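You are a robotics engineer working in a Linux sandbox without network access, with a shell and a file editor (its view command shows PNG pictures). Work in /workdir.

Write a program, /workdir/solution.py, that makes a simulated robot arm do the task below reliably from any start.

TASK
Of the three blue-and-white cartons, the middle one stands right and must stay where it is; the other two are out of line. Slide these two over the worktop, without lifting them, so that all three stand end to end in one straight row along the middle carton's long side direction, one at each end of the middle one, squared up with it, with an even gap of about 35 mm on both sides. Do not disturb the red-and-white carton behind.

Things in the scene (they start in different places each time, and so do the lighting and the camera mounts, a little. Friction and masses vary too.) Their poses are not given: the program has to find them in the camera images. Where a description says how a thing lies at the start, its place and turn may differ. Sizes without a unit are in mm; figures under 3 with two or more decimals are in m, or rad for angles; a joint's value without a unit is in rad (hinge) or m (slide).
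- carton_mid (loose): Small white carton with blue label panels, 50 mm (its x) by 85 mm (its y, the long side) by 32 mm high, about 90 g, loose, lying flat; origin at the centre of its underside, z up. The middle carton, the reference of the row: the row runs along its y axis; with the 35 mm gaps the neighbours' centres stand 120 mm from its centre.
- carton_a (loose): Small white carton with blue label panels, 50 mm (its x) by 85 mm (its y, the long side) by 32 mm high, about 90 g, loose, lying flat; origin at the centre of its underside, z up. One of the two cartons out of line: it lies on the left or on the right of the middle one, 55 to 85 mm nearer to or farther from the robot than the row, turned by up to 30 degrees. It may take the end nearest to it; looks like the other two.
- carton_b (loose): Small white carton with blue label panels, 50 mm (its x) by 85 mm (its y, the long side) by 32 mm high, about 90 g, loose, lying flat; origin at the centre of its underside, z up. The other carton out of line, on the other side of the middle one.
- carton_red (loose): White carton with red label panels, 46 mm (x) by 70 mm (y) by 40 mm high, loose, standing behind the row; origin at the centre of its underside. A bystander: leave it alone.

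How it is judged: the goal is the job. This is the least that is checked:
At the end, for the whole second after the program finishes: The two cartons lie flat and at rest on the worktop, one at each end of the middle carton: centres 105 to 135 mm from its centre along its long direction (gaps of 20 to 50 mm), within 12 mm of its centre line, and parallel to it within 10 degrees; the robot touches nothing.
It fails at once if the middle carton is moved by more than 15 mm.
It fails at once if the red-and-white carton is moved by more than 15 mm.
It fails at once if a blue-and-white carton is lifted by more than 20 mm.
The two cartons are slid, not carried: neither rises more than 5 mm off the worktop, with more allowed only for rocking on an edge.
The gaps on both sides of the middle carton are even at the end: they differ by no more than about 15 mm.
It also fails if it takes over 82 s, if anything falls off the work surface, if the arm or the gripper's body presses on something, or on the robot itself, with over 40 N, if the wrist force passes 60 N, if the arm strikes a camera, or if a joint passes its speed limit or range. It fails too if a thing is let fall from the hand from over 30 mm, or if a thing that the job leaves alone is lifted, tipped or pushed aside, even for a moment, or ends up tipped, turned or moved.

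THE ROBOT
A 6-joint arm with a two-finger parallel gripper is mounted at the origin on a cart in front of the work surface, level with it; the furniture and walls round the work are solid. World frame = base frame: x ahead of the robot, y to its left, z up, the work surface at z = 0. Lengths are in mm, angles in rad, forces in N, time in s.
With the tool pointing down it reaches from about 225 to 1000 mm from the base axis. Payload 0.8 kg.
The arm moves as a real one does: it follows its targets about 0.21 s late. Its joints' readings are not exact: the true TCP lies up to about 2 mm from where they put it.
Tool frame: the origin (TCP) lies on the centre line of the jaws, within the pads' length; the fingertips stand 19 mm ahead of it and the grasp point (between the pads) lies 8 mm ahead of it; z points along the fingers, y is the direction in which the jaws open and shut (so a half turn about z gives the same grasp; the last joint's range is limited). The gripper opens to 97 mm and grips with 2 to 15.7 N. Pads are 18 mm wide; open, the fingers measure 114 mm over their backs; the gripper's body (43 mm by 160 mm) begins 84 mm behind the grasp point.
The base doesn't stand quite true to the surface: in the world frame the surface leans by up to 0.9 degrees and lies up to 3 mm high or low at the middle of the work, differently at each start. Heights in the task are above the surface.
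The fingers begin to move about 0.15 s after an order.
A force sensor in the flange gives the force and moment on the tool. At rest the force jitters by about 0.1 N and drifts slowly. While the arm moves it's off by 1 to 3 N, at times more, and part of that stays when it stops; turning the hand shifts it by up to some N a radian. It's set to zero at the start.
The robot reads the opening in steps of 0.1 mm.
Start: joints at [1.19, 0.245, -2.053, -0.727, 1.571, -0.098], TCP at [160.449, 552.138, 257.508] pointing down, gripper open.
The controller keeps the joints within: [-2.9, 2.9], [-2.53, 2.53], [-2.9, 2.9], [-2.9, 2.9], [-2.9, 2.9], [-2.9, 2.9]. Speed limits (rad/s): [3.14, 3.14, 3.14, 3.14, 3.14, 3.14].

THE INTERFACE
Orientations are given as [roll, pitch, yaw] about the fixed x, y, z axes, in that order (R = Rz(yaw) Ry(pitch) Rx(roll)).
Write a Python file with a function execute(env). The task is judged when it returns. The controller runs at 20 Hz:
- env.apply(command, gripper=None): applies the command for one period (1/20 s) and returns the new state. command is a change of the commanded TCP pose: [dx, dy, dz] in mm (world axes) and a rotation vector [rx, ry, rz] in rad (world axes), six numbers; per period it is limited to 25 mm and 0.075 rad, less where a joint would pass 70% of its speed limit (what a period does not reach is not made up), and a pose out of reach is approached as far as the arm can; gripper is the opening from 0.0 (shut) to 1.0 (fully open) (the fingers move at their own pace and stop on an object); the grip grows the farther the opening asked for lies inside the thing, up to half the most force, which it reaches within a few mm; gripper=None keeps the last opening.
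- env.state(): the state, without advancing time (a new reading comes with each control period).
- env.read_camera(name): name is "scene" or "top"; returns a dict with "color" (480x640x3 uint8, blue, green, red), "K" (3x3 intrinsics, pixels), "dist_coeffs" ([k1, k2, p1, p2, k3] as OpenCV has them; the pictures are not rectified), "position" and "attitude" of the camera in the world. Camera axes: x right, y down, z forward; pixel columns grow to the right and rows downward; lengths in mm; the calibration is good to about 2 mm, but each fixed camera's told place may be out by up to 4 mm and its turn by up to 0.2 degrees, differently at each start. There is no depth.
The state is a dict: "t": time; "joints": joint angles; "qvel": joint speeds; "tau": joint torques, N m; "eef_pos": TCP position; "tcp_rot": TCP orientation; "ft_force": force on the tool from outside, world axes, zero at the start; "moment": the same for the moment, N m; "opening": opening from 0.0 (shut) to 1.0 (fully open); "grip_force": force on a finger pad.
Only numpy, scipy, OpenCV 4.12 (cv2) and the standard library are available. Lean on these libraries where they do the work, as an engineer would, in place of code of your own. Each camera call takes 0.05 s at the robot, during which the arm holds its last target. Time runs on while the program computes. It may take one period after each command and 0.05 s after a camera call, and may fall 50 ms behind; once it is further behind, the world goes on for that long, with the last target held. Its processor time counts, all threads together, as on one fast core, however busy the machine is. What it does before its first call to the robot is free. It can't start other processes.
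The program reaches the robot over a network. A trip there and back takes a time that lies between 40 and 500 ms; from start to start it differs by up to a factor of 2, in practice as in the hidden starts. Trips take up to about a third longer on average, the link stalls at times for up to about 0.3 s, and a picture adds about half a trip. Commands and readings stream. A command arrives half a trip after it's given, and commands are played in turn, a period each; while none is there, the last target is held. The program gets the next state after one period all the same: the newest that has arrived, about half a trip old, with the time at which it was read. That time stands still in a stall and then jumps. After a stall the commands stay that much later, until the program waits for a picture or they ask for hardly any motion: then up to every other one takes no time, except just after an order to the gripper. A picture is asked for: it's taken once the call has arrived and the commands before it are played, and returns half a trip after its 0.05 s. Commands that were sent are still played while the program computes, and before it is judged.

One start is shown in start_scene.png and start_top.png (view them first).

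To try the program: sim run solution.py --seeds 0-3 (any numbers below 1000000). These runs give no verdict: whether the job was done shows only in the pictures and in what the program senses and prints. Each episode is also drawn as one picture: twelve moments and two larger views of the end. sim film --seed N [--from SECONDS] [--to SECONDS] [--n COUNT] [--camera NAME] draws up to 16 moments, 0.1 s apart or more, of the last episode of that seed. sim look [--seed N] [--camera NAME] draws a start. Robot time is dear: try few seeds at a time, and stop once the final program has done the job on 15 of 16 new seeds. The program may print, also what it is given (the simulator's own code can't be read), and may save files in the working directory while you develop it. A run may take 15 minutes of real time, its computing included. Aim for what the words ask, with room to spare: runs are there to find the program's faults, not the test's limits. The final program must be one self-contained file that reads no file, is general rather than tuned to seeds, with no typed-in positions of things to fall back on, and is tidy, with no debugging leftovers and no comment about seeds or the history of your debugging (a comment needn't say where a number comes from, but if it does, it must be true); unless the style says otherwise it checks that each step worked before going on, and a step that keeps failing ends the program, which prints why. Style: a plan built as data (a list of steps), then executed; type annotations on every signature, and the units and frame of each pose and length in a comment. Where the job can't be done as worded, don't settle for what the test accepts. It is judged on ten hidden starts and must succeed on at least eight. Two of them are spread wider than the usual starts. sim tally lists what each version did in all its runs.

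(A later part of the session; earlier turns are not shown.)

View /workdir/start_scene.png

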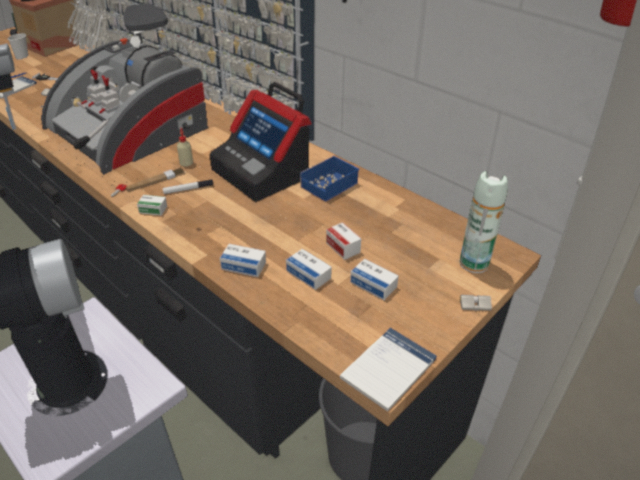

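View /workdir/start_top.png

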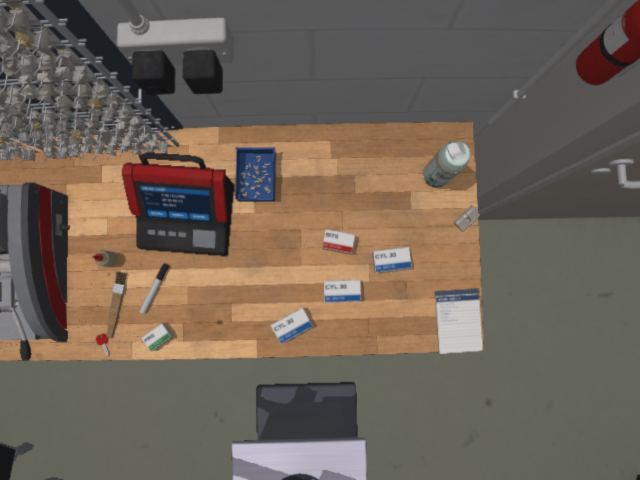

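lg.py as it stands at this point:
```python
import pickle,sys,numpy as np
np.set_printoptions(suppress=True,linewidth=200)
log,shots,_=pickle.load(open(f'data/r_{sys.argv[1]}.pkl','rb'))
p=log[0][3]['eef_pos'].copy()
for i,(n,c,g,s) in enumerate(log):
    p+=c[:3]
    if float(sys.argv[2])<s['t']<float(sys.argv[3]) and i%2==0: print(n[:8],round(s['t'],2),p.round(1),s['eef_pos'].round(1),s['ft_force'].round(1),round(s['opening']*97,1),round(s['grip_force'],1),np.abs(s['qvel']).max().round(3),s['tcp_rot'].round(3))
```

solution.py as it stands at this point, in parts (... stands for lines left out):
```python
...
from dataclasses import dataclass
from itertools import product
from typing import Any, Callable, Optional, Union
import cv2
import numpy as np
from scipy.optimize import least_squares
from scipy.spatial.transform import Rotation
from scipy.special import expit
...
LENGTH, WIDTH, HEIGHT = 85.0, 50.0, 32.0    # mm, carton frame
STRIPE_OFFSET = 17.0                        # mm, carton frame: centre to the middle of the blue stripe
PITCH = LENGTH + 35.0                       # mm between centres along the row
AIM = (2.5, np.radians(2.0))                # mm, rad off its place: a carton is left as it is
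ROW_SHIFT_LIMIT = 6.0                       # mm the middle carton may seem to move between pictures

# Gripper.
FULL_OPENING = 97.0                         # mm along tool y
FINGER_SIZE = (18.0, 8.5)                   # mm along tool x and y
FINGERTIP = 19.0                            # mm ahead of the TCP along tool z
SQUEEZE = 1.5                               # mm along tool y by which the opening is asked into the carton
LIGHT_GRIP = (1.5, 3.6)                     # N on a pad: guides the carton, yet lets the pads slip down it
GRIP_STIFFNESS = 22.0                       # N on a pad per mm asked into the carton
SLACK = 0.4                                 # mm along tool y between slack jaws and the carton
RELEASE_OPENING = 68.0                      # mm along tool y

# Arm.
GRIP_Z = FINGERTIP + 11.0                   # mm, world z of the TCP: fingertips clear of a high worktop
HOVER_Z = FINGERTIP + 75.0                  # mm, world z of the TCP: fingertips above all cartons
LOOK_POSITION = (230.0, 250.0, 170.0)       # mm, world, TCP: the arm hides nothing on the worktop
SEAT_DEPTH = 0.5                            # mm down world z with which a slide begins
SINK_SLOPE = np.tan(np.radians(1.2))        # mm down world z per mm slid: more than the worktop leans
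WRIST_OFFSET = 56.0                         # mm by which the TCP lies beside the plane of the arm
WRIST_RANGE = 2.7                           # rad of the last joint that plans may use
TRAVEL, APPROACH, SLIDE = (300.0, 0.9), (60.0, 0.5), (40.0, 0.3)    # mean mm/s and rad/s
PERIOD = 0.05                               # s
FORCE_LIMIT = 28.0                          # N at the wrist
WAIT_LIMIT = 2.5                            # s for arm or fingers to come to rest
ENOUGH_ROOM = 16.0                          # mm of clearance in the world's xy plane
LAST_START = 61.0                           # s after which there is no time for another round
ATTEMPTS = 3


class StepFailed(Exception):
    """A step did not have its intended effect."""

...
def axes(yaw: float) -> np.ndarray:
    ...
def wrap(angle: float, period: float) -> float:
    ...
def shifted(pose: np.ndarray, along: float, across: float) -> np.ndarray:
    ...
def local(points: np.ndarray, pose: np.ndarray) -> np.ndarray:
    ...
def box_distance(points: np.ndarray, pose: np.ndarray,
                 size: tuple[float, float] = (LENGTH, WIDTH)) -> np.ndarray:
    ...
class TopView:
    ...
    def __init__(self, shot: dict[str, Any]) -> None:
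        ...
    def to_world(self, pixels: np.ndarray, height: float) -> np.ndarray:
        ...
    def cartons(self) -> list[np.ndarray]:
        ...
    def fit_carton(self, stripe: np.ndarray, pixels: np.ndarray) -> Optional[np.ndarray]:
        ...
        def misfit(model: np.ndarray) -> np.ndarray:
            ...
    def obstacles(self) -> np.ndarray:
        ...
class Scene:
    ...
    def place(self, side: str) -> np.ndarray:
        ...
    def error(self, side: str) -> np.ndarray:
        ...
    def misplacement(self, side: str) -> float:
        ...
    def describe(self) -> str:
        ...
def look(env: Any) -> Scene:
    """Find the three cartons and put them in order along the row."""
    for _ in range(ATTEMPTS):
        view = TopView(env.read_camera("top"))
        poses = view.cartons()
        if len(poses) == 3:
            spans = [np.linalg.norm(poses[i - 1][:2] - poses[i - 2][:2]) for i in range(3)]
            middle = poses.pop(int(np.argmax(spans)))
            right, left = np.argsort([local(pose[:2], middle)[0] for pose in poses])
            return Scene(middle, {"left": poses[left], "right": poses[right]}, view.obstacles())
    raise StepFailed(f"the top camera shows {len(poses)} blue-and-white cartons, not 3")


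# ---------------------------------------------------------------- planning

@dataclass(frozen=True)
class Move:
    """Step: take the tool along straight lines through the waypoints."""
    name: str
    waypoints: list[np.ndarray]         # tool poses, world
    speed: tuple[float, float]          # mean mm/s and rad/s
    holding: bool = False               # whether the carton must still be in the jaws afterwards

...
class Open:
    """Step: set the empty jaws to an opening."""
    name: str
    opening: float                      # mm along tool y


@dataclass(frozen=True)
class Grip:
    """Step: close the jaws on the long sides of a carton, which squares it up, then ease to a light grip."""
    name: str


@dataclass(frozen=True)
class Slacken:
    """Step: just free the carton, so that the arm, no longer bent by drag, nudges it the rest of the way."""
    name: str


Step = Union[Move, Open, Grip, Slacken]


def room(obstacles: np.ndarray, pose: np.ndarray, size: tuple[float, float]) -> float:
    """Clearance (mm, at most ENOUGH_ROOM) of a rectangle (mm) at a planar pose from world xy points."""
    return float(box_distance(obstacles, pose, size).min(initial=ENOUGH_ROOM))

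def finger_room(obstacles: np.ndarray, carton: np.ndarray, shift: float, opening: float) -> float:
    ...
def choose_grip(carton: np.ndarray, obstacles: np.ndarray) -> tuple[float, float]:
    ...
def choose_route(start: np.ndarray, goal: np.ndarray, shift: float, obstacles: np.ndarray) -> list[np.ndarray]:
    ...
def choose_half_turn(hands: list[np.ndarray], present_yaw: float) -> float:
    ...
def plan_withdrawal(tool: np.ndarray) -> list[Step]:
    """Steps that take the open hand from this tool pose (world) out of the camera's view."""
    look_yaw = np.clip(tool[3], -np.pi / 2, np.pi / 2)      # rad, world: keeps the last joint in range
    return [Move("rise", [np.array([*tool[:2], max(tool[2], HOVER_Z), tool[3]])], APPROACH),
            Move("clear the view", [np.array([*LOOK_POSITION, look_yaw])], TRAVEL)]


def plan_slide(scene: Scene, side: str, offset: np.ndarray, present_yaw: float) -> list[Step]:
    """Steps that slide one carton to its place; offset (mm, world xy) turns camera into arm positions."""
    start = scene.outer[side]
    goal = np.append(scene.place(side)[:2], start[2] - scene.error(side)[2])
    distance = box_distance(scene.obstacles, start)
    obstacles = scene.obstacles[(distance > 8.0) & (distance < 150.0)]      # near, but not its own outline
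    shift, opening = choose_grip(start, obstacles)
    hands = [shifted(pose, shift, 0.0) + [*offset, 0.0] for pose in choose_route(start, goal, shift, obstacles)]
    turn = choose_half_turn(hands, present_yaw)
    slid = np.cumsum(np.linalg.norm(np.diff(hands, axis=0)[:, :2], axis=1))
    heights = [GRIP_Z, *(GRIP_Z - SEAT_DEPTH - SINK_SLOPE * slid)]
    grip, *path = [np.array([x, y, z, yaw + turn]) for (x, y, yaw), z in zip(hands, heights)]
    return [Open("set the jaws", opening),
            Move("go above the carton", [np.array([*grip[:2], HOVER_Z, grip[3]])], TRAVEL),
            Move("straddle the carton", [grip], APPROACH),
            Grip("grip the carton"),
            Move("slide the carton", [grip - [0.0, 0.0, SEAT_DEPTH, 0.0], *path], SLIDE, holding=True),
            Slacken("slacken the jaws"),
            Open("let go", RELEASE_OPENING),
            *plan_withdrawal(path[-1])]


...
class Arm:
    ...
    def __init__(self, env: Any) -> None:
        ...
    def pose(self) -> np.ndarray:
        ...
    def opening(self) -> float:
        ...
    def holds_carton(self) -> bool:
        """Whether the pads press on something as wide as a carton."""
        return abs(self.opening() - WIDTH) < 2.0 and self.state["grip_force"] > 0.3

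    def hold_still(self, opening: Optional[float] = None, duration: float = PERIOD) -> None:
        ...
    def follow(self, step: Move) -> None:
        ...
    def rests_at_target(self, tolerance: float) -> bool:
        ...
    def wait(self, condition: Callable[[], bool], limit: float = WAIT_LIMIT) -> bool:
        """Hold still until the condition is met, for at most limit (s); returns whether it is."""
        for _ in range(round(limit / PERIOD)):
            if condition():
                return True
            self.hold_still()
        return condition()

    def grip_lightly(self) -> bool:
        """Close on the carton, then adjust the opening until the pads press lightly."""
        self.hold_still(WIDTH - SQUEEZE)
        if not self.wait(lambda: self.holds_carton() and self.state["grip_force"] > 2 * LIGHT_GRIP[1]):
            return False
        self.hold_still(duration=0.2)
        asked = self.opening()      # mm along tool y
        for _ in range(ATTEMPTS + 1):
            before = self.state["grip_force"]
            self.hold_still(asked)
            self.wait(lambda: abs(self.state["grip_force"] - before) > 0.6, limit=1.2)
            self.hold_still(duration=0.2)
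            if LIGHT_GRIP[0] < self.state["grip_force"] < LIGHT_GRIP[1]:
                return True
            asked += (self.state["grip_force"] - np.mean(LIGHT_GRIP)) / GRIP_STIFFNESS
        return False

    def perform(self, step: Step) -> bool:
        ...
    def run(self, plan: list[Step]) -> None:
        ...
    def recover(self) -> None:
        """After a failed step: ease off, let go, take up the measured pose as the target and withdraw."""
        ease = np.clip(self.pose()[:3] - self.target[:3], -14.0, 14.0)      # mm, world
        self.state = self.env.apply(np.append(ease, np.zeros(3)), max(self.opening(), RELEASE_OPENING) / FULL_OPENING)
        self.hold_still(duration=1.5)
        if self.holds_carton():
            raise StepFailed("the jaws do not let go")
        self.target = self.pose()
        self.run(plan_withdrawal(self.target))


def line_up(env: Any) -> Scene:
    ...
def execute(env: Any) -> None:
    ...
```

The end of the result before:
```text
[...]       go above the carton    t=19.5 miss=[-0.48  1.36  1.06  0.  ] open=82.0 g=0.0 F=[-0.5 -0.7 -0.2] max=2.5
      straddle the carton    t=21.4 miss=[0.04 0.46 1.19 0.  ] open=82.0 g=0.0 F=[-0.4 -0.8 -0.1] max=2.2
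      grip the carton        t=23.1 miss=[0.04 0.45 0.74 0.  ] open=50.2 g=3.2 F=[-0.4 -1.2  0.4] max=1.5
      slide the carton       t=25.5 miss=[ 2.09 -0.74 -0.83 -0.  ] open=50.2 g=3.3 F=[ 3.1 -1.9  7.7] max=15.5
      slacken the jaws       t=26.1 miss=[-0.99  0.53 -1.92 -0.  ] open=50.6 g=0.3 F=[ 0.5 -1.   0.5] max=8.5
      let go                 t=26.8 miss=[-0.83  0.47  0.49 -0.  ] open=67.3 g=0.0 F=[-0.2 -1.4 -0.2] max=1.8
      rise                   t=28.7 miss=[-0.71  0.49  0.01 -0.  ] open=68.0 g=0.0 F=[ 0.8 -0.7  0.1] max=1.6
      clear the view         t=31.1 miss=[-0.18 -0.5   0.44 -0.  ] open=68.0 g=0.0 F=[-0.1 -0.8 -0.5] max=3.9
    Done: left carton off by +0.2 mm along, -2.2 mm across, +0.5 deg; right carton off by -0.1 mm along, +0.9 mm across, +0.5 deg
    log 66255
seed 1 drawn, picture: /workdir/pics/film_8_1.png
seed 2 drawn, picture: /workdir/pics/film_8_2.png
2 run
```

```bash
cd /workdir; python3 lg.py 31432 24.6 27.6; echo; python3 lg.py 66255 23 26.8; echo;  python3 lg.py 66255 8 11;echo;  python3 lg.py 31432 8.5 12
```

```text
grip the 24.68 [ 614.4 -264.9   30. ] [ 614.6 -264.5   30.8] [1.4 2.1 0.9] 50.2 7.8 0.002 [3.142 0.    1.641]
grip the 24.75 [ 614.4 -264.9   30. ] [ 614.6 -264.5   30.8] [1.5 2.2 0.5] 50.2 3.5 0.001 [3.142 0.    1.641]
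grip the 24.88 [ 614.4 -264.9   30. ] [ 614.6 -264.5   30.8] [1.4 2.1 0.5] 50.4 3.1 0.0 [3.141 0.    1.641]
slide th 25.0 [ 614.4 -264.9   29.9] [ 614.6 -264.5   30.8] [1.5 1.9 0.6] 50.4 3.1 0.001 [3.142 0.    1.641]
slide th 25.08 [ 613.7 -264.7   29.5] [ 614.6 -264.5   30.8] [1.8 2.3 0.6] 50.4 3.1 0.001 [3.142 0.    1.641]
slide th 25.18 [ 611.7 -264.1   29.4] [ 614.6 -264.5   30.8] [1.4 2.1 0.5] 50.4 3.1 0.001 [3.141 0.    1.641]
slide th 25.3 [ 608.9 -263.2   29.4] [ 614.6 -264.5   30.8] [1.4 2.1 0.5] 50.4 3.1 0.001 [3.142 0.    1.641]
slide th 25.38 [ 605.4 -262.1   29.3] [ 614.6 -264.5   30.8] [1.3 2.  0.4] 50.4 3.1 0.002 [3.141 0.    1.641]
slide th 25.5 [ 601.3 -260.8   29.2] [ 614.6 -264.5   30.8] [1.9 1.7 0.4] 50.4 3.1 0.019 [3.141 0.    1.641]
slide th 25.6 [ 596.8 -259.4   29.1] [ 614.5 -264.4   30.8] [2.7 1.7 1.8] 50.4 3.2 0.028 [3.14  0.001 1.641]
slide th 25.69 [ 591.8 -257.9   29. ] [ 614.1 -264.3   30.8] [4.4 1.8 3.8] 50.4 3.4 0.049 [3.139 0.002 1.641]
slide th 25.8 [ 586.6 -256.2   28.9] [ 613.2 -264.1   30.6] [6.1 1.6 8.3] 50.4 4.3 0.08 [3.136 0.003 1.64 ]
slide th 25.9 [ 581.3 -254.6   28.8] [ 612.2 -263.9   30.5] [ 7.8  1.3 11.9] 50.4 5.3 0.078 [3.132 0.004 1.64 ]
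slide th 25.97 [ 576.  -252.9   28.7] [ 610.8 -263.6   30.5] [ 8.1  0.2 12.1] 50.4 5.4 0.085 [3.132 0.005 1.639]
slide th 26.1 [ 570.7 -251.2   28.5] [ 605.9 -262.4   30.5] [ 8.1 -0.4 11.9] 50.4 5.5 0.119 [3.131 0.005 1.637]
slide th 26.19 [ 565.6 -249.6   28.4] [ 601.9 -261.3   30.6] [ 7.5 -0.2 12.1] 50.4 5.6 0.129 [3.131 0.005 1.634]
slide th 26.3 [ 560.8 -248.2   28.3] [ 596.8 -259.8   30.6] [ 8.  -1.1 12.4] 50.4 5.7 0.14 [3.13  0.006 1.631]
slide th 26.39 [ 556.5 -246.8   28.2] [ 592.3 -258.5   30.6] [ 7.2 -1.  12.4] 50.4 5.9 0.144 [3.13  0.006 1.628]
slide th 26.47 [ 552.7 -245.6   28.1] [ 588.5 -257.3   30.7] [ 7.5 -0.3 12.4] 50.4 6.0 0.146 [3.13  0.006 1.626]
slide th 26.54 [ 549.5 -244.6   28.1] [ 584.7 -256.2   30.7] [ 7.6 -1.3 13. ] 50.4 6.1 0.145 [3.129 0.006 1.623]
slide th 26.63 [ 547.1 -243.9   28. ] [ 580.1 -254.8   30.7] [ 7.8 -0.9 14. ] 50.4 6.2 0.142 [3.129 0.007 1.621]
slide th 26.79 [ 545.6 -243.4   28. ] [ 572.3 -252.4   30.8] [ 7.8 -0.8 14.6] 50.4 6.5 0.134 [3.128 0.007 1.616]
slide th 26.8 [ 545.1 -243.2   28. ] [ 571.9 -252.3   30.8] [ 7.7 -1.5 15. ] 50.4 6.5 0.132 [3.128 0.007 1.616]
slide th 26.98 [ 545.1 -243.2   28. ] [ 563.9 -249.9   30.9] [ 8.1 -0.7 15. ] 50.4 6.8 0.11 [3.127 0.007 1.611]
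slide th 27.09 [ 545.1 -243.2   28. ] [ 560.  -248.7   30.9] [ 8.5 -1.  15.2] 50.4 6.9 0.094 [3.127 0.008 1.608]
slide th 27.18 [ 545.1 -243.2   28. ] [ 557.3 -247.8   30.9] [ 8.1 -1.4 15.3] 50.4 7.0 0.058 [3.127 0.008 1.607]
slide th 27.3 [ 545.1 -243.2   28. ] [ 555.3 -247.2   30.9] [ 8.5 -1.1 15.1] 50.4 7.1 0.046 [3.127 0.008 1.605]
slide th 27.37 [ 545.1 -243.2   28. ] [ 554.2 -246.9   30.9] [ 8.4 -1.1 15.5] 50.4 7.1 0.04 [3.126 0.008 1.605]
slide th 27.5 [ 545.1 -243.2   28. ] [ 552.7 -246.5   31. ] [ 8.3 -1.4 15.5] 50.4 7.2 0.02 [3.126 0.008 1.604]
slide th 27.55 [ 545.1 -243.2   28. ] [ 552.4 -246.4   31. ] [ 8.6 -1.4 15.5] 50.4 7.2 0.012 [3.126 0.008 1.604]

grip the 23.02 [ 505.9 -146.3   30. ] [ 506.  -145.8   30.7] [-0.4 -1.   0.5] 50.2 3.2 0.001 [-3.142  0.     0.812]
grip the 23.12 [ 505.9 -146.3   30. ] [ 506.  -145.8   30.7] [-0.4 -1.2  0.4] 50.2 3.2 0.002 [-3.142  0.     0.812]
slide th 23.22 [ 505.8 -146.2   29.5] [ 506.  -145.8   30.7] [-0.3 -0.9  0.5] 50.2 3.2 0.001 [-3.142  0.     0.812]
slide th 23.34 [ 504.2 -145.6   29.5] [ 506.  -145.8   30.7] [-0.3 -1.1  0.6] 50.2 3.2 0.001 [-3.142  0.     0.812]
slide th 23.44 [ 501.6 -144.7   29.4] [ 506.  -145.8   30.7] [-0.6 -1.2  0.6] 50.2 3.2 0.001 [-3.142  0.     0.812]
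slide th 23.52 [ 498.2 -143.4   29.3] [ 506.  -145.8   30.7] [-0.4 -1.3  0.5] 50.2 3.2 0.002 [-3.142  0.     0.812]
slide th 23.64 [ 494.2 -141.9   29.2] [ 506.  -145.8   30.7] [-0.4 -1.2  0.3] 50.2 3.2 0.001 [-3.142  0.     0.812]
slide th 23.74 [ 489.6 -140.3   29.1] [ 506.  -145.8   30.7] [-0.8 -0.7  1.1] 50.2 3.2 0.058 [ 3.141 -0.     0.816]
slide th 23.82 [ 484.8 -138.5   29. ] [ 506.1 -145.8   30.8] [-0.1 -1.3  1.2] 50.2 3.2 0.116 [ 3.14  -0.001  0.822]
slide th 23.94 [ 479.7 -136.6   28.9] [ 504.4 -145.1   30.8] [ 1.4 -1.9  3.9] 50.2 3.4 0.2 [ 3.137 -0.001  0.841]
slide th 24.02 [ 474.5 -134.7   28.8] [ 502.5 -144.6   30.6] [ 3.  -1.8  6.3] 50.2 4.3 0.241 [ 3.137 -0.002  0.858]
slide th 24.13 [ 469.4 -132.8   28.7] [ 499.5 -143.7   30.5] [ 4.8 -2.1 10.3] 50.2 5.0 0.302 [ 3.134 -0.002  0.889]
slide th 24.21 [ 464.5 -131.    28.6] [ 497.2 -143.    30.4] [ 5.5 -2.6 12.3] 50.2 5.6 0.328 [ 3.132 -0.003  0.912]
slide th 24.33 [ 460.  -129.4   28.5] [ 492.2 -141.3   29.8] [ 4.8 -3.2 12.8] 50.2 5.9 0.365 [ 3.131 -0.002  0.955]
slide th 24.42 [ 456.  -127.9   28.4] [ 488.3 -139.8   29.7] [ 4.8 -3.1 12.8] 50.2 5.9 0.384 [ 3.131 -0.002  0.986]
slide th 24.53 [ 452.6 -126.7   28.3] [ 482.5 -137.8   29.7] [ 5.4 -3.3 14. ] 50.2 6.0 0.392 [ 3.13  -0.002  1.031]
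slide th 24.63 [ 450.  -125.7   28.3] [ 477.7 -136.    29.7] [ 5.9 -3.1 13.1] 50.2 6.1 0.387 [ 3.13  -0.001  1.07 ]
slide th 24.74 [ 448.3 -125.1   28.2] [ 472.5 -134.1   29.7] [ 5.8 -2.6 13.2] 50.2 6.1 0.37 [ 3.129 -0.001  1.11 ]
slide th 24.83 [ 447.7 -124.9   28.2] [ 468.4 -132.6   29.7] [ 6.2 -2.1 14.1] 50.2 6.2 0.344 [ 3.129 -0.     1.143]
slide th 24.93 [ 447.7 -124.9   28.2] [ 462.2 -130.3   28.4] [ 3.2 -1.3  7.1] 50.2 3.6 0.309 [3.135 0.    1.175]
slide th 25.03 [ 447.7 -124.9   28.2] [ 456.5 -128.    27.5] [ 2.8 -1.1  6. ] 50.2 3.3 0.254 [3.14  0.    1.203]
slide th 25.06 [ 447.7 -124.9   28.2] [ 455.7 -127.7   27.5] [ 2.8 -1.4  6.5] 50.2 3.3 0.242 [3.14  0.    1.209]
slide th 25.23 [ 447.7 -124.9   28.2] [ 451.8 -126.3   27.4] [ 4.1 -1.8  7.5] 50.2 3.3 0.124 [3.139 0.    1.241]
slide th 25.33 [ 447.7 -124.9   28.2] [ 450.7 -125.9   27.4] [ 3.6 -2.1  7. ] 50.2 3.4 0.062 [3.139 0.    1.251]
slide th 25.41 [ 447.7 -124.9   28.2] [ 450.2 -125.7   27.4] [ 3.  -1.5  7.1] 50.2 3.3 0.032 [3.139 0.    1.254]
slide th 25.53 [ 447.7 -124.9   28.2] [ 449.8 -125.6   27.4] [ 3.1 -1.9  7.7] 50.2 3.3 0.011 [3.139 0.    1.257]
slacken  25.64 [ 447.7 -124.9   28.2] [ 449.7 -125.6   27.4] [ 3.1 -1.7  7.6] 50.2 3.3 0.004 [3.139 0.    1.257]
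slacken  25.72 [ 447.7 -124.9   28.2] [ 449.7 -125.6   27.4] [ 3.3 -1.9  7.6] 50.2 3.3 0.002 [3.139 0.    1.258]
slacken  25.82 [ 447.7 -124.9   28.2] [ 449.7 -125.6   27.4] [ 3.4 -1.9  7.2] 50.2 3.3 0.001 [3.139 0.    1.258]
slacken  25.93 [ 447.7 -124.9   28.2] [ 449.7 -125.6   27.4] [ 3.4 -1.9  7.5] 50.2 3.3 0.002 [3.139 0.    1.258]
slacken  26.0 [ 447.7 -124.9   28.2] [ 449.7 -125.6   27.4] [ 3.4 -1.8  7.4] 50.2 3.3 0.001 [3.139 0.    1.258]
slacken  26.14 [ 447.7 -124.9   28.2] [ 446.8 -124.4   26.3] [ 0.5 -1.   0.5] 50.6 0.3 0.015 [-3.137 -0.     1.258]
let go 26.23 [ 447.7 -124.9   28.2] [ 446.4 -124.2   26.2] [ 0.2 -1.2 -0. ] 50.6 0.1 0.027 [-3.136 -0.     1.258]
let go 26.33 [ 447.7 -124.9   28.2] [ 446.6 -124.3   27. ] [-0.6 -0.4 -0.1] 50.6 0.1 0.022 [-3.137 -0.     1.258]
let go 26.44 [ 447.7 -124.9   28.2] [ 446.8 -124.3   27.8] [-0.2 -0.6 -0.3] 50.6 0.1 0.016 [-3.139 -0.     1.258]
let go 26.54 [ 447.7 -124.9   28.2] [ 446.8 -124.4   28.2] [-0.7 -1.  -0.9] 50.6 0.1 0.007 [-3.139 -0.     1.258]
let go 26.62 [ 447.7 -124.9   28.2] [ 446.8 -124.4   28.5] [-0.2 -1.2 -0.2] 51.3 0.0 0.004 [-3.139 -0.     1.258]
let go 26.73 [ 447.7 -124.9   28.2] [ 446.9 -124.4   28.6] [-0.7 -1.5 -0.4] 62.1 0.0 0.002 [-3.14   0.     1.258]

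slide th 8.03 [464.2 146.6  29.5] [464.1 147.   30.7] [-0.9 -0.5  1.1] 50.2 2.4 0.001 [-3.141  0.     0.908]
slide th 8.14 [465.4 145.7  29.5] [464.  147.   30.7] [-1.  -0.4  0.9] 50.2 2.4 0.001 [-3.141  0.     0.908]
slide th 8.26 [467.4 144.2  29.4] [464.  147.   30.7] [-0.9 -0.5  0.7] 50.2 2.4 0.002 [-3.141  0.     0.908]
slide th 8.36 [470.  142.3  29.4] [464.  147.   30.7] [-1.1 -0.5  0.7] 50.2 2.4 0.001 [-3.141  0.     0.908]
slide th 8.45 [473.1 140.   29.3] [464.  147.   30.7] [-0.9 -0.6  0.8] 50.2 2.4 0.001 [-3.141  0.     0.908]
slide th 8.57 [476.7 137.4  29.2] [464.2 147.   30.7] [-2.8 -0.8  5.5] 50.2 2.6 0.045 [ 3.142 -0.     0.91 ]
slide th 8.67 [480.6 134.5  29.1] [464.4 146.7  30.6] [-1.3  1.9  6. ] 50.2 2.7 0.109 [-3.141 -0.001  0.916]
slide th 8.76 [484.8 131.4  29. ] [465.1 145.6  30.4] [-2.3  1.   4.7] 50.2 2.4 0.151 [-3.141 -0.001  0.925]
slide th 8.87 [489.2 128.1  28.8] [467.2 143.6  30.1] [-2.1  1.   4.5] 50.2 1.9 0.204 [-3.141 -0.001  0.94 ]
slide th 8.91 [493.7 124.8  28.7] [468.4 142.7  30. ] [-2.2  0.3  3.1] 50.2 1.6 0.221 [-3.14  -0.     0.947]
slide th 9.07 [498.2 121.6  28.6] [474.7 138.8  29.8] [-2.1  0.2  3.2] 50.2 1.6 0.275 [-3.14  -0.     0.976]
slide th 9.13 [502.5 118.3  28.5] [477.5 137.   29.8] [-2.3 -0.7  2.4] 50.2 1.6 0.293 [-3.141 -0.001  0.99 ]
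slide th 9.27 [506.8 115.2  28.4] [483.2 133.   29.7] [-1.6  0.6  2.6] 50.2 1.6 0.323 [-3.141 -0.001  1.021]
slide th 9.36 [510.7 112.3  28.3] [487.2 130.2  29.7] [-1.6  1.1  4.3] 50.2 1.5 0.331 [-3.141 -0.001  1.044]
slide th 9.44 [514.3 109.7  28.2] [490.8 127.4  29.5] [-0.9  0.3  2.9] 50.2 1.3 0.336 [-3.141 -0.001  1.066]
slide th 9.57 [517.4 107.4  28.1] [496.3 123.3  29.3] [-1.   0.2  2.1] 50.2 1.1 0.334 [-3.141 -0.001  1.098]
slide th 9.62 [520.  105.5  28. ] [498.5 121.7  29.2] [-1.7  0.3  1.8] 50.2 1.0 0.331 [-3.141 -0.001  1.111]
slide th 9.77 [522. 104.  28.] [504.9 116.9  29. ] [-1.5  0.2  1.8] 50.2 1.1 0.311 [-3.141 -0.001  1.148]
slide th 9.86 [523.2 103.1  28. ] [508.6 114.2  28.9] [-0.9  0.6  1.5] 50.2 1.1 0.291 [-3.141 -0.001  1.17 ]
slide th 9.96 [523.6 102.8  28. ] [512.3 111.5  28.9] [-1.3 -0.3  1.9] 50.2 1.0 0.234 [-3.141 -0.     1.191]
slide th 10.06 [523.6 102.8  28. ] [515.3 109.4  28.9] [-1.3  0.7  3. ] 50.2 1.1 0.21 [-3.141 -0.     1.208]
slide th 10.17 [523.6 102.8  28. ] [518.2 107.4  28.8] [-1.2  0.3  2.4] 50.2 1.1 0.184 [-3.141 -0.     1.225]
slide th 10.27 [523.6 102.8  28. ] [520.5 105.7  28.8] [-1.2  0.1  1.9] 50.2 1.1 0.146 [-3.142 -0.     1.238]
slide th 10.37 [523.6 102.8  28. ] [522.1 104.4  28.8] [-1.4  0.3  2.1] 50.2 1.1 0.096 [3.141 0.    1.248]
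slide th 10.45 [523.6 102.8  28. ] [523.  103.8  28.7] [-1.3  0.7  2.2] 50.2 1.1 0.056 [3.141 0.    1.253]
slide th 10.55 [523.6 102.8  28. ] [523.5 103.5  28.7] [-1.5  0.7  2.1] 50.2 1.1 0.026 [3.141 0.    1.256]
slide th 10.65 [523.6 102.8  28. ] [523.6 103.3  28.7] [-1.3  0.6  2.2] 50.2 1.1 0.01 [3.142 0.    1.258]
slacken  10.76 [523.6 102.8  28. ] [523.7 103.3  28.7] [-1.4  0.9  2.1] 50.2 1.1 0.004 [3.142 0.    1.258]
slacken  10.87 [523.6 102.8  28. ] [523.7 103.3  28.7] [-1.4  0.6  2.1] 50.2 1.2 0.002 [-3.142  0.     1.258]
slacken  10.97 [523.6 102.8  28. ] [523.8 103.2  28.7] [-1.5  0.7  2.2] 50.2 1.1 0.001 [-3.142  0.     1.258]

slide th 8.56 [464.1   3.1  29.4] [458.7   4.1  30.7] [0.6 0.9 0.8] 50.2 2.5 0.001 [-3.141 -0.     1.508]
slide th 8.66 [467.6   2.8  29.3] [458.7   4.1  30.7] [0.5 1.1 0.9] 50.2 2.5 0.001 [-3.141 -0.     1.508]
slide th 8.76 [471.6   2.5  29.2] [458.7   4.1  30.7] [0.6 1.2 1.1] 50.2 2.5 0.001 [-3.141 -0.     1.508]
slide th 8.85 [476.2   2.   29.1] [458.7   4.1  30.7] [-0.2  1.3  5.5] 50.2 2.5 0.008 [-3.141 -0.     1.508]
slide th 8.94 [481.1   1.6  29. ] [458.7   4.1  30.5] [-1.6  1.2  5.3] 50.2 2.3 0.011 [-3.141 -0.     1.509]
slide th 9.07 [486.4   1.1  28.9] [459.8   3.9  30.2] [-1.7  1.5  4.9] 50.2 2.1 0.049 [-3.14  -0.     1.511]
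slide th 9.17 [491.8   0.6  28.8] [462.6   3.6  30. ] [-1.8  1.   4.8] 50.2 2.1 0.087 [-3.14  -0.     1.514]
slide th 9.27 [497.4   0.1  28.7] [466.6   3.2  29.9] [-1.2  2.   2.9] 50.2 2.1 0.102 [-3.141 -0.     1.518]
slide th 9.37 [503.   -0.4  28.6] [470.9   2.7  29.9] [-1.1  0.8  3.5] 50.2 2.2 0.109 [-3.141 -0.     1.522]
slide th 9.46 [508.4  -0.9  28.5] [475.1   2.2  29.8] [-1.   1.7  2.8] 50.2 2.2 0.116 [-3.141 -0.     1.527]
slide th 9.55 [513.7  -1.3  28.3] [479.6   1.7  29.8] [-0.7  2.2  3.8] 50.2 2.2 0.124 [-3.142 -0.     1.531]
slide th 9.66 [518.6  -1.8  28.2] [485.2   1.   29.7] [-1.1  1.   4. ] 50.2 2.2 0.132 [ 3.142 -0.     1.538]
slide th 9.77 [523.2  -2.2  28.1] [491.    0.4  29.6] [-1.7  1.5  4.8] 50.2 2.4 0.137 [3.141 0.    1.544]
slide th 9.87 [527.2  -2.5  28.1] [496.5  -0.3  29.5] [-1.3  1.4  4.4] 50.2 2.5 0.137 [3.141 0.    1.55 ]
slide th 9.96 [530.7  -2.9  28. ] [501.6  -0.9  29.4] [-1.8  1.3  4.3] 50.2 2.5 0.136 [3.141 0.    1.556]
slide th 10.0 [533.4  -3.1  27.9] [503.8  -1.1  29.4] [-1.1  2.   4.6] 50.2 2.6 0.135 [3.141 0.    1.558]
slide th 10.16 [535.3  -3.3  27.9] [512.3  -2.1  29.3] [-1.8  1.3  6. ] 50.2 2.7 0.129 [3.141 0.    1.568]
slide th 10.27 [536.3  -3.4  27.9] [517.7  -2.7  29.2] [-1.3  1.2  6. ] 50.2 2.7 0.12 [3.141 0.    1.574]
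slide th 10.37 [536.4  -3.4  27.9] [522.3  -3.2  29.1] [-1.6  1.5  6.1] 50.2 2.7 0.11 [3.141 0.    1.579]
slide th 10.46 [536.4  -3.4  27.9] [526.1  -3.7  29.1] [-1.4  2.1  5.9] 50.2 2.7 0.099 [3.141 0.    1.583]
slide th 10.56 [536.4  -3.4  27.9] [529.7  -4.1  29. ] [-2.   1.6  5. ] 50.4 2.8 0.083 [3.141 0.    1.587]
slide th 10.64 [536.4  -3.4  27.9] [532.2  -4.4  29. ] [-1.8  1.4  5.4] 50.4 2.8 0.068 [3.141 0.    1.59 ]
slide th 10.72 [536.4  -3.4  27.9] [534.2  -4.6  29. ] [-1.7  1.5  5.4] 50.4 2.8 0.051 [3.141 0.    1.592]
slide th 10.83 [536.4  -3.4  27.9] [535.9  -4.8  29. ] [-1.6  2.2  5.8] 50.4 2.8 0.027 [3.141 0.    1.594]
slide th 10.95 [536.4  -3.4  27.9] [536.6  -4.9  28.9] [-1.5  2.2  5.9] 50.4 2.8 0.009 [3.141 0.    1.595]
slacken  11.03 [536.4  -3.4  27.9] [536.8  -4.9  28.9] [-1.4  2.2  5.8] 50.4 2.8 0.008 [3.141 0.    1.595]
slacken  11.12 [536.4  -3.4  27.9] [537.   -4.9  28.9] [-1.3  2.2  5.6] 50.4 2.8 0.003 [3.141 0.    1.596]
slacken  11.27 [536.4  -3.4  27.9] [537.   -4.9  28.9] [-1.5  2.   5.5] 50.4 2.8 0.0 [3.141 0.    1.596]
slacken  11.37 [536.4  -3.4  27.9] [537.   -4.9  28.9] [-1.5  2.   5.8] 50.4 2.8 0.001 [3.141 0.    1.596]
slacken  11.46 [536.4  -3.4  27.9] [537.   -4.9  28.9] [-1.7  2.1  5.9] 50.4 2.8 0.001 [3.141 0.    1.596]
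let go 11.54 [536.4  -3.4  27.9] [537.2  -4.9  28.7] [0.9 1.2 0.1] 50.6 0.2 0.011 [3.141 0.    1.596]
let go 11.65 [536.4  -3.4  27.9] [537.1  -4.1  28.4] [ 1.5  1.2 -0.3] 50.8 0.0 0.013 [3.141 0.    1.597]
let go 11.75 [536.4  -3.4  27.9] [537.1  -3.5  28.4] [ 1.5  1.5 -0.4] 50.8 0.0 0.008 [3.142 0.    1.598]
let go 11.85 [536.4  -3.4  27.9] [537.1  -3.2  28.4] [ 1.1  0.9 -0.1] 50.8 0.0 0.005 [3.142 0.    1.599]
let go 11.97 [536.4  -3.4  27.9] [537.1  -3.   28.4] [ 1.5  0.8 -0.3] 50.8 0.0 0.002 [3.142 0.    1.599]
```

```bash
cd /workdir; python3 - <<'E'
s=open('solution.py').read()
def rep(a,b):
    global s
    assert s.count(a)==1,a
    s=s.replace(a,b)
rep("LIGHT_GRIP = (1.5, 3.6) ","FIRM_GRIP = 6.5                             # N on a pad that a squeeze must reach\nLIGHT_GRIP = (0.7, 1.9) ")
rep("SEAT_DEPTH = 0.5","SEAT_DEPTH = 0.3")
rep("np.radians(1.2))","np.radians(1.1))")
rep("TRAVEL, APPROACH, SLIDE = (300.0, 0.9), (60.0, 0.5), (40.0, 0.3) ","TRAVEL, RISE, APPROACH, SLIDE = (300.0, 0.9), (100.0, 0.5), (60.0, 0.5), (35.0, 0.3) ")
rep('tool[3]])], APPROACH)','tool[3]])], RISE)')
rep("LAST_START = 61.0","LAST_START = 57.0")
rep('''class Grip:
    """Step: close the jaws on the long sides of a carton, which squares it up, then ease to a light grip."""
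    name: str
''','''class Squeeze:
    """Step: close the jaws firmly on the long sides of a carton, which centres it and squares it up."""
    name: str


@dataclass(frozen=True)
class Ease:
    """Step: go from a firm grip to a light one."""
    name: str
''')
rep("Open, Grip, Slacken]","Open, Squeeze, Ease, Slacken]")
rep('''            Grip("grip the carton"),
''','''            Squeeze("grip the carton"),
            Ease("ease the grip"),
''')
rep(", SLIDE, holding=True)",", SLIDE, tolerance=12.0)")
rep('''    holding: bool = False               # whether the carton must still be in the jaws afterwards
''','''    tolerance: float = ARRIVAL          # mm, world, by which the TCP may miss the last waypoint
''')
rep('''FORCE_LIMIT = 28.0 ''','''ARRIVAL = 4.0                               # mm, world, by which the unloaded TCP may miss its target
FORCE_LIMIT = 28.0 ''')
rep('''            Open("let go"''','''            Squeeze("square the carton up"),
            Open("let go"''')
rep('''        """Whether the pads press on something as wide as a carton."""
        return abs(self.opening() - WIDTH) < 2.0 and self.state["grip_force"] > 0.3''','''        """Whether the pads press firmly on something as wide as a carton."""
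        return abs(self.opening() - WIDTH) < 2.0 and self.state["grip_force"] > FIRM_GRIP''')
rep('''        if self.holds_carton():
            raise''','''        if self.opening() < RELEASE_OPENING - 2.0:
            raise''')
a=s.index("    def grip_lightly("); b=s.index("    def run(")
s=s[:a]+'''    def ease_grip(self) -> bool:
        """Adjust the opening until the pads press lightly; returns whether they do."""
        self.hold_still(duration=0.2)
        asked = self.opening() + 0.05       # mm along tool y
        for _ in range(ATTEMPTS + 1):
            before = self.state["grip_force"]
            self.hold_still(asked)
            self.wait(lambda: abs(self.state["grip_force"] - before) > 0.3, limit=1.2)
            self.hold_still(duration=0.2)
            if LIGHT_GRIP[0] < self.state["grip_force"] < LIGHT_GRIP[1]:
                return True
            asked += (self.state["grip_force"] - np.mean(LIGHT_GRIP)) / GRIP_STIFFNESS
        return False

    def perform(self, step: Step) -> bool:
        """Execute one step; returns whether the readings show that it worked."""
        if isinstance(step, Move):
            self.follow(step)
            return self.wait(lambda: self.rests_at_target(step.tolerance))
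        if isinstance(step, Open):
            self.hold_still(step.opening)
            return self.wait(lambda: abs(self.opening() - step.opening) < 1.5)
        if isinstance(step, Squeeze):
            self.hold_still(WIDTH - SQUEEZE)
            return self.wait(self.holds_carton)
        if isinstance(step, Slacken):
            self.hold_still(self.opening() + SLACK, duration=0.7)
            return self.wait(lambda: self.state["grip_force"] < LIGHT_GRIP[1] and self.rests_at_target(ARRIVAL))
        return self.ease_grip()

'''+s[b:]
open('solution.py','w').write(s)
E
cat solution.py wrap.txt > dev.py; sim run dev.py --seeds 1,3,5
```

```text
seed 1: ran (38.4 s)
  peaks (forces smoothed over 0.04 s; joint_speed as a share of its limit): {'wrist_N': 5.2, 'joint_speed': 0.35}
  printed:
    Sliding the left carton: left carton off by +9.2 mm along, +77.4 mm across, -5.2 deg; right carton off by -23.7 mm along, -68.7 mm across, +2.4 deg
      set the jaws           t=1.1 miss=[ 0.    0.01  0.01 -0.  ] open=82.7 g=0.0 F=[0.  0.2 0. ] max=0.3
      go above the carton    t=4.3 miss=[-0.58  1.06  1.21  0.  ] open=82.0 g=0.0 F=[ 0.9  1.3 -0. ] max=3.0
      straddle the carton    t=6.2 miss=[-0.1   0.46  1.13 -0.  ] open=82.0 g=0.0 F=[0.6 1.4 0.3] max=3.0
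      grip the carton        t=7.2 miss=[-0.14  0.47  0.74 -0.  ] open=50.2 g=7.8 F=[0.6 1.1 1. ] max=1.8
      ease the grip          t=8.2 miss=[-0.13  0.46  0.74 -0.  ] open=50.4 g=1.6 F=[0.8 1.3 0.7] max=2.1
      slide the carton       t=11.1 miss=[-0.44  0.53  0.84 -0.  ] open=50.4 g=1.7 F=[-0.8  2.   3.6] max=4.7
      slacken the jaws       t=11.8 miss=[0.41 0.42 0.83 0.  ] open=50.8 g=0.1 F=[ 0.9  0.9 -0.2] max=4.5
      square the carton up   t=12.4 miss=[0.48 0.42 0.86 0.  ] open=50.2 g=7.8 F=[ 1.3  0.6 -0.3] max=1.6
      let go                 t=13.2 miss=[0.5  0.42 0.87 0.  ] open=67.6 g=0.0 F=[1.3 0.9 0.1] max=1.7
      rise                   t=14.8 miss=[-0.18  0.49  0.05  0.  ] open=68.0 g=0.0 F=[ 1.6  1.5 -0.4] max=2.8
      clear the view         t=17.2 miss=[ 0.94  0.32  0.87 -0.  ] open=68.0 g=0.0 F=[1.3 1.4 0.3] max=3.5
    Sliding the right carton: left carton off by -0.2 mm along, +1.8 mm across, +0.5 deg; right carton off by -23.7 mm along, -68.6 mm across, +2.4 deg
      set the jaws           t=18.5 miss=[0.18 0.44 0.78 0.  ] open=81.0 g=0.0 F=[1.4 1.6 0.3] max=2.4
      go above the carton    t=21.7 miss=[-0.35  1.25  1.05  0.  ] open=82.0 g=0.0 F=[1.2 2.  0.5] max=4.6
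      straddle the carton    t=23.5 miss=[ 0.27  0.4   1.51 -0.  ] open=82.0 g=0.0 F=[1.5 2.1 0.3] max=3.3
      grip the carton        t=24.4 miss=[ 0.26  0.39  0.85 -0.  ] open=50.2 g=7.8 F=[1.4 1.9 0.5] max=2.9
      ease the grip          t=26.2 miss=[ 0.21  0.42  0.84 -0.  ] open=50.4 g=1.6 F=[2.5 1.6 0.4] max=3.0
      slide the carton       t=29.1 miss=[1.21 0.02 1.26 0.  ] open=50.4 g=2.3 F=[3.9 1.2 2.9] max=6.6
      slacken the jaws       t=29.8 miss=[-0.93  1.09  0.29 -0.  ] open=50.8 g=0.4 F=[2.  1.2 0.5] max=6.6
      square the carton up   t=30.4 miss=[-0.96  1.11  0.29 -0.  ] open=50.4 g=7.8 F=[2.1 1.2 1.2] max=2.7
      let go                 t=31.1 miss=[-1.49  1.38 -0.02 -0.  ] open=66.7 g=0.0 F=[ 1.3  1.6 -0.4] max=3.1
      rise                   t=32.7 miss=[-0.31  0.72 -0.24 -0.  ] open=68.0 g=0.0 F=[0.9 0.9 0.2] max=2.6
      clear the view         t=35.7 miss=[ 0.21 -0.5   0.72 -0.  ] open=68.0 g=0.0 F=[1.4 1.2 0.3] max=3.6
    Done: left carton off by -0.2 mm along, +1.9 mm across, +0.5 deg; right carton off by -1.4 mm along, +0.8 mm across, +1.8 deg
    log 31432
seed 3: ran (37.25 s, 0.12 s of it while the program computed)
  peaks (forces smoothed over 0.04 s; joint_speed as a share of its limit): {'wrist_N': 6.62, 'joint_speed': 0.3}
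  printed:
    Sliding the left carton: left carton off by +9.1 mm along, +82.6 mm across, -19.4 deg; right carton off by -20.9 mm along, -73.4 mm across, +0.9 deg
      set the jaws           t=1.0 miss=[ 0.01 -0.   -0.    0.  ] open=83.2 g=0.0 F=[ 0.1 -0.1  0.1] max=0.3
      go above the carton    t=4.0 miss=[-0.32  1.16  1.51  0.  ] open=82.0 g=0.0 F=[ 0.4 -0.  -0.7] max=3.1
      straddle the carton    t=5.8 miss=[ 0.14  0.42  1.29 -0.  ] open=82.0 g=0.0 F=[ 0.6 -0.6 -0.1] max=1.5
      grip the carton        t=6.6 miss=[0.11 0.42 0.76 0.  ] open=50.2 g=8.0 F=[-0.   0.1  0.3] max=0.9
      ease the grip          t=8.1 miss=[0.11 0.43 0.76 0.  ] open=50.4 g=1.7 F=[ 0.7 -0.2 -0.3] max=1.0
      slide the carton       t=11.2 miss=[-0.06  0.52  0.83 -0.  ] open=50.4 g=2.2 F=[-2.6  0.4  3.9] max=5.2
      slacken the jaws       t=11.9 miss=[0.01 0.45 0.08 0.  ] open=50.8 g=0.1 F=[-0.5 -0.3 -0.7] max=5.2
      square the carton up   t=12.4 miss=[0.02 0.44 0.09 0.  ] open=50.2 g=7.8 F=[-0.4 -0.4 -0.5] max=1.2
      let go                 t=13.0 miss=[-0.02  0.45  0.05  0.  ] open=67.1 g=0.0 F=[-0.7  0.  -1.2] max=1.5
      rise                   t=14.5 miss=[-0.17  0.46 -0.15  0.  ] open=68.0 g=0.0 F=[-0.7 -0.  -1. ] max=2.3
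      clear the view         t=17.1 miss=[ 1.    0.23  0.83 -0.  ] open=68.0 g=0.0 F=[ 0.1  0.2 -0.3] max=3.2
    Sliding the right carton: left carton off by +0.5 mm along, +0.4 mm across, +0.5 deg; right carton off by -20.9 mm along, -73.3 mm across, +0.9 deg
      set the jaws           t=18.3 miss=[0.16 0.43 0.77 0.  ] open=81.4 g=0.0 F=[ 0.2  0.4 -0.3] max=0.8
      go above the carton    t=21.4 miss=[-0.42  1.24  1.06  0.  ] open=82.0 g=0.0 F=[-0.   0.  -0.6] max=3.6
      straddle the carton    t=23.2 miss=[0.25 0.4  1.63 0.  ] open=82.0 g=0.0 F=[-0.4  0.  -0.6] max=1.8
      grip the carton        t=23.9 miss=[0.27 0.37 0.87 0.  ] open=50.2 g=7.8 F=[-0.2  0.5 -0.2] max=1.0
      ease the grip          t=25.5 miss=[0.21 0.41 0.85 0.  ] open=50.4 g=1.6 F=[0.5 0.1 0.2] max=0.8
      slide the carton       t=28.3 miss=[ 0.74 -0.18 -1.69  0.  ] open=50.4 g=2.9 F=[ 2.4 -1.2  5.2] max=6.4
      slacken the jaws       t=29.2 miss=[-1.93  1.06 -1.29  0.  ] open=50.8 g=0.1 F=[-0.5  0.6 -1.2] max=6.3
      square the carton up   t=29.7 miss=[-1.62  0.92 -0.21 -0.  ] open=50.2 g=7.8 F=[-0.   0.2 -0.7] max=1.3
      let go                 t=30.4 miss=[-1.61  0.92 -0.2  -0.  ] open=67.6 g=0.0 F=[ 0.3 -0.1 -0.8] max=0.9
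      rise                   t=31.9 miss=[-0.53  0.4  -0.34 -0.  ] open=68.0 g=0.0 F=[-0.1 -0.4 -0.9] max=2.0
      clear the view         t=34.9 miss=[ 0.15 -0.22  0.65 -0.  ] open=68.0 g=0.0 F=[-0.1 -0.2 -0.6] max=2.7
    Done: left carton off by +0.5 mm along, +0.4 mm across, +0.5 deg; right carton off by -0.6 mm along, +1.1 mm across, +0.7 deg
    log 33835
seed 5: ran (37.53 s)
  peaks (forces smoothed over 0.04 s; joint_speed as a share of its limit): {'wrist_N': 3.9, 'joint_speed': 0.32}
  printed:
    Sliding the left carton: left carton off by +6.4 mm along, +83.5 mm across, -14.6 deg; right carton off by +10.6 mm along, -55.8 mm across, -26.0 deg
      set the jaws           t=1.1 miss=[ 0. -0. -0. -0.] open=83.4 g=0.0 F=[ 0.  -0.2  0.1] max=0.3
      go above the carton    t=4.3 miss=[-0.47  1.19  1.19  0.  ] open=82.0 g=0.0 F=[ 0.5  0.  -0.1] max=3.4
      straddle the carton    t=6.1 miss=[ 0.17  0.41  1.23 -0.  ] open=82.0 g=0.0 F=[ 1.2 -0.2  0.1] max=2.0
      grip the carton        t=6.9 miss=[ 0.15  0.41  0.78 -0.  ] open=50.1 g=7.8 F=[ 1.3  0.  -0.1] max=2.5
      ease the grip          t=8.5 miss=[ 0.16  0.41  0.78 -0.  ] open=50.2 g=1.4 F=[1.2 0.1 0.1] max=1.5
      slide the carton       t=11.6 miss=[-0.18  0.55  0.77 -0.  ] open=50.2 g=0.3 F=[-0.3  0.3  0.6] max=4.8
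      slacken the jaws       t=12.3 miss=[ 0.31  0.36  0.8  -0.  ] open=50.6 g=0.0 F=[-0.1 -0.3 -0.1] max=1.2
      square the carton up   t=12.8 miss=[ 0.3   0.36  0.79 -0.  ] open=50.1 g=7.8 F=[-0.4 -0.2 -0.4] max=0.6
      let go                 t=13.4 miss=[ 0.31  0.36  0.8  -0.  ] open=66.7 g=0.0 F=[-0.4 -0.4  0.1] max=0.6
      rise                   t=14.9 miss=[-0.12  0.43 -0.16 -0.  ] open=68.0 g=0.0 F=[-0.1 -0.5  0.6] max=1.7
      clear the view         t=17.5 miss=[ 1.03  0.1   0.84 -0.  ] open=68.0 g=0.0 F=[ 0.5 -0.7 -0.4] max=3.4
    Sliding the right carton: left carton off by +0.4 mm along, +1.2 mm across, +0.1 deg; right carton off by +10.6 mm along, -55.8 mm across, -26.0 deg
      set the jaws           t=18.6 miss=[0.17 0.43 0.77 0.  ] open=81.1 g=0.0 F=[ 0.4 -0.7 -0.7] max=1.2
      go above the carton    t=21.8 miss=[-0.27  1.12  1.01  0.  ] open=82.0 g=0.0 F=[2.1 0.2 0.1] max=3.5
      straddle the carton    t=23.6 miss=[0.28 0.37 1.41 0.  ] open=82.0 g=0.0 F=[ 1.2 -0.6 -0.2] max=2.4
      grip the carton        t=24.4 miss=[0.3  0.36 0.88 0.  ] open=50.1 g=7.9 F=[ 1.2 -0.7  0.5] max=1.7
      ease the grip          t=26.1 miss=[0.24 0.39 0.86 0.  ] open=50.2 g=1.3 F=[ 1.7 -1.3  1.2] max=2.8
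      slide the carton       t=28.6 miss=[ 0.17  0.5   0.55 -0.  ] open=50.2 g=0.9 F=[ 0.1 -0.2 -0.3] max=4.0
      slacken the jaws       t=29.3 miss=[ 0.29  0.35  0.98 -0.  ] open=50.6 g=0.0 F=[ 0.  -0.6  0.3] max=0.9
      square the carton up   t=29.8 miss=[0.29 0.35 0.98 0.  ] open=50.1 g=7.8 F=[ 0.1 -0.5 -0.1] max=0.7
      let go                 t=30.4 miss=[0.29 0.35 0.98 0.  ] open=67.3 g=0.0 F=[ 0.1 -0.1  0.5] max=0.7
      rise                   t=32.0 miss=[-0.82  1.04 -0.46 -0.  ] open=68.0 g=0.0 F=[ 0.1 -0.9  0. ] max=2.1
      clear the view         t=35.1 miss=[ 0.25 -0.31  0.88 -0.  ] open=68.0 g=0.0 F=[ 0.  -0.3 -0.2] max=3.1
    Done: left carton off by +0.4 mm along, +1.2 mm across, +0.1 deg; right carton off by +2.0 mm along, +0.5 mm across, +0.3 deg
    log 74610
seed 1 drawn, picture: /workdir/pics/film_11_1.png
seed 3 drawn, picture: /workdir/pics/film_11_3.png
seed 5 drawn, picture: /workdir/pics/film_11_5.png
3 run
```

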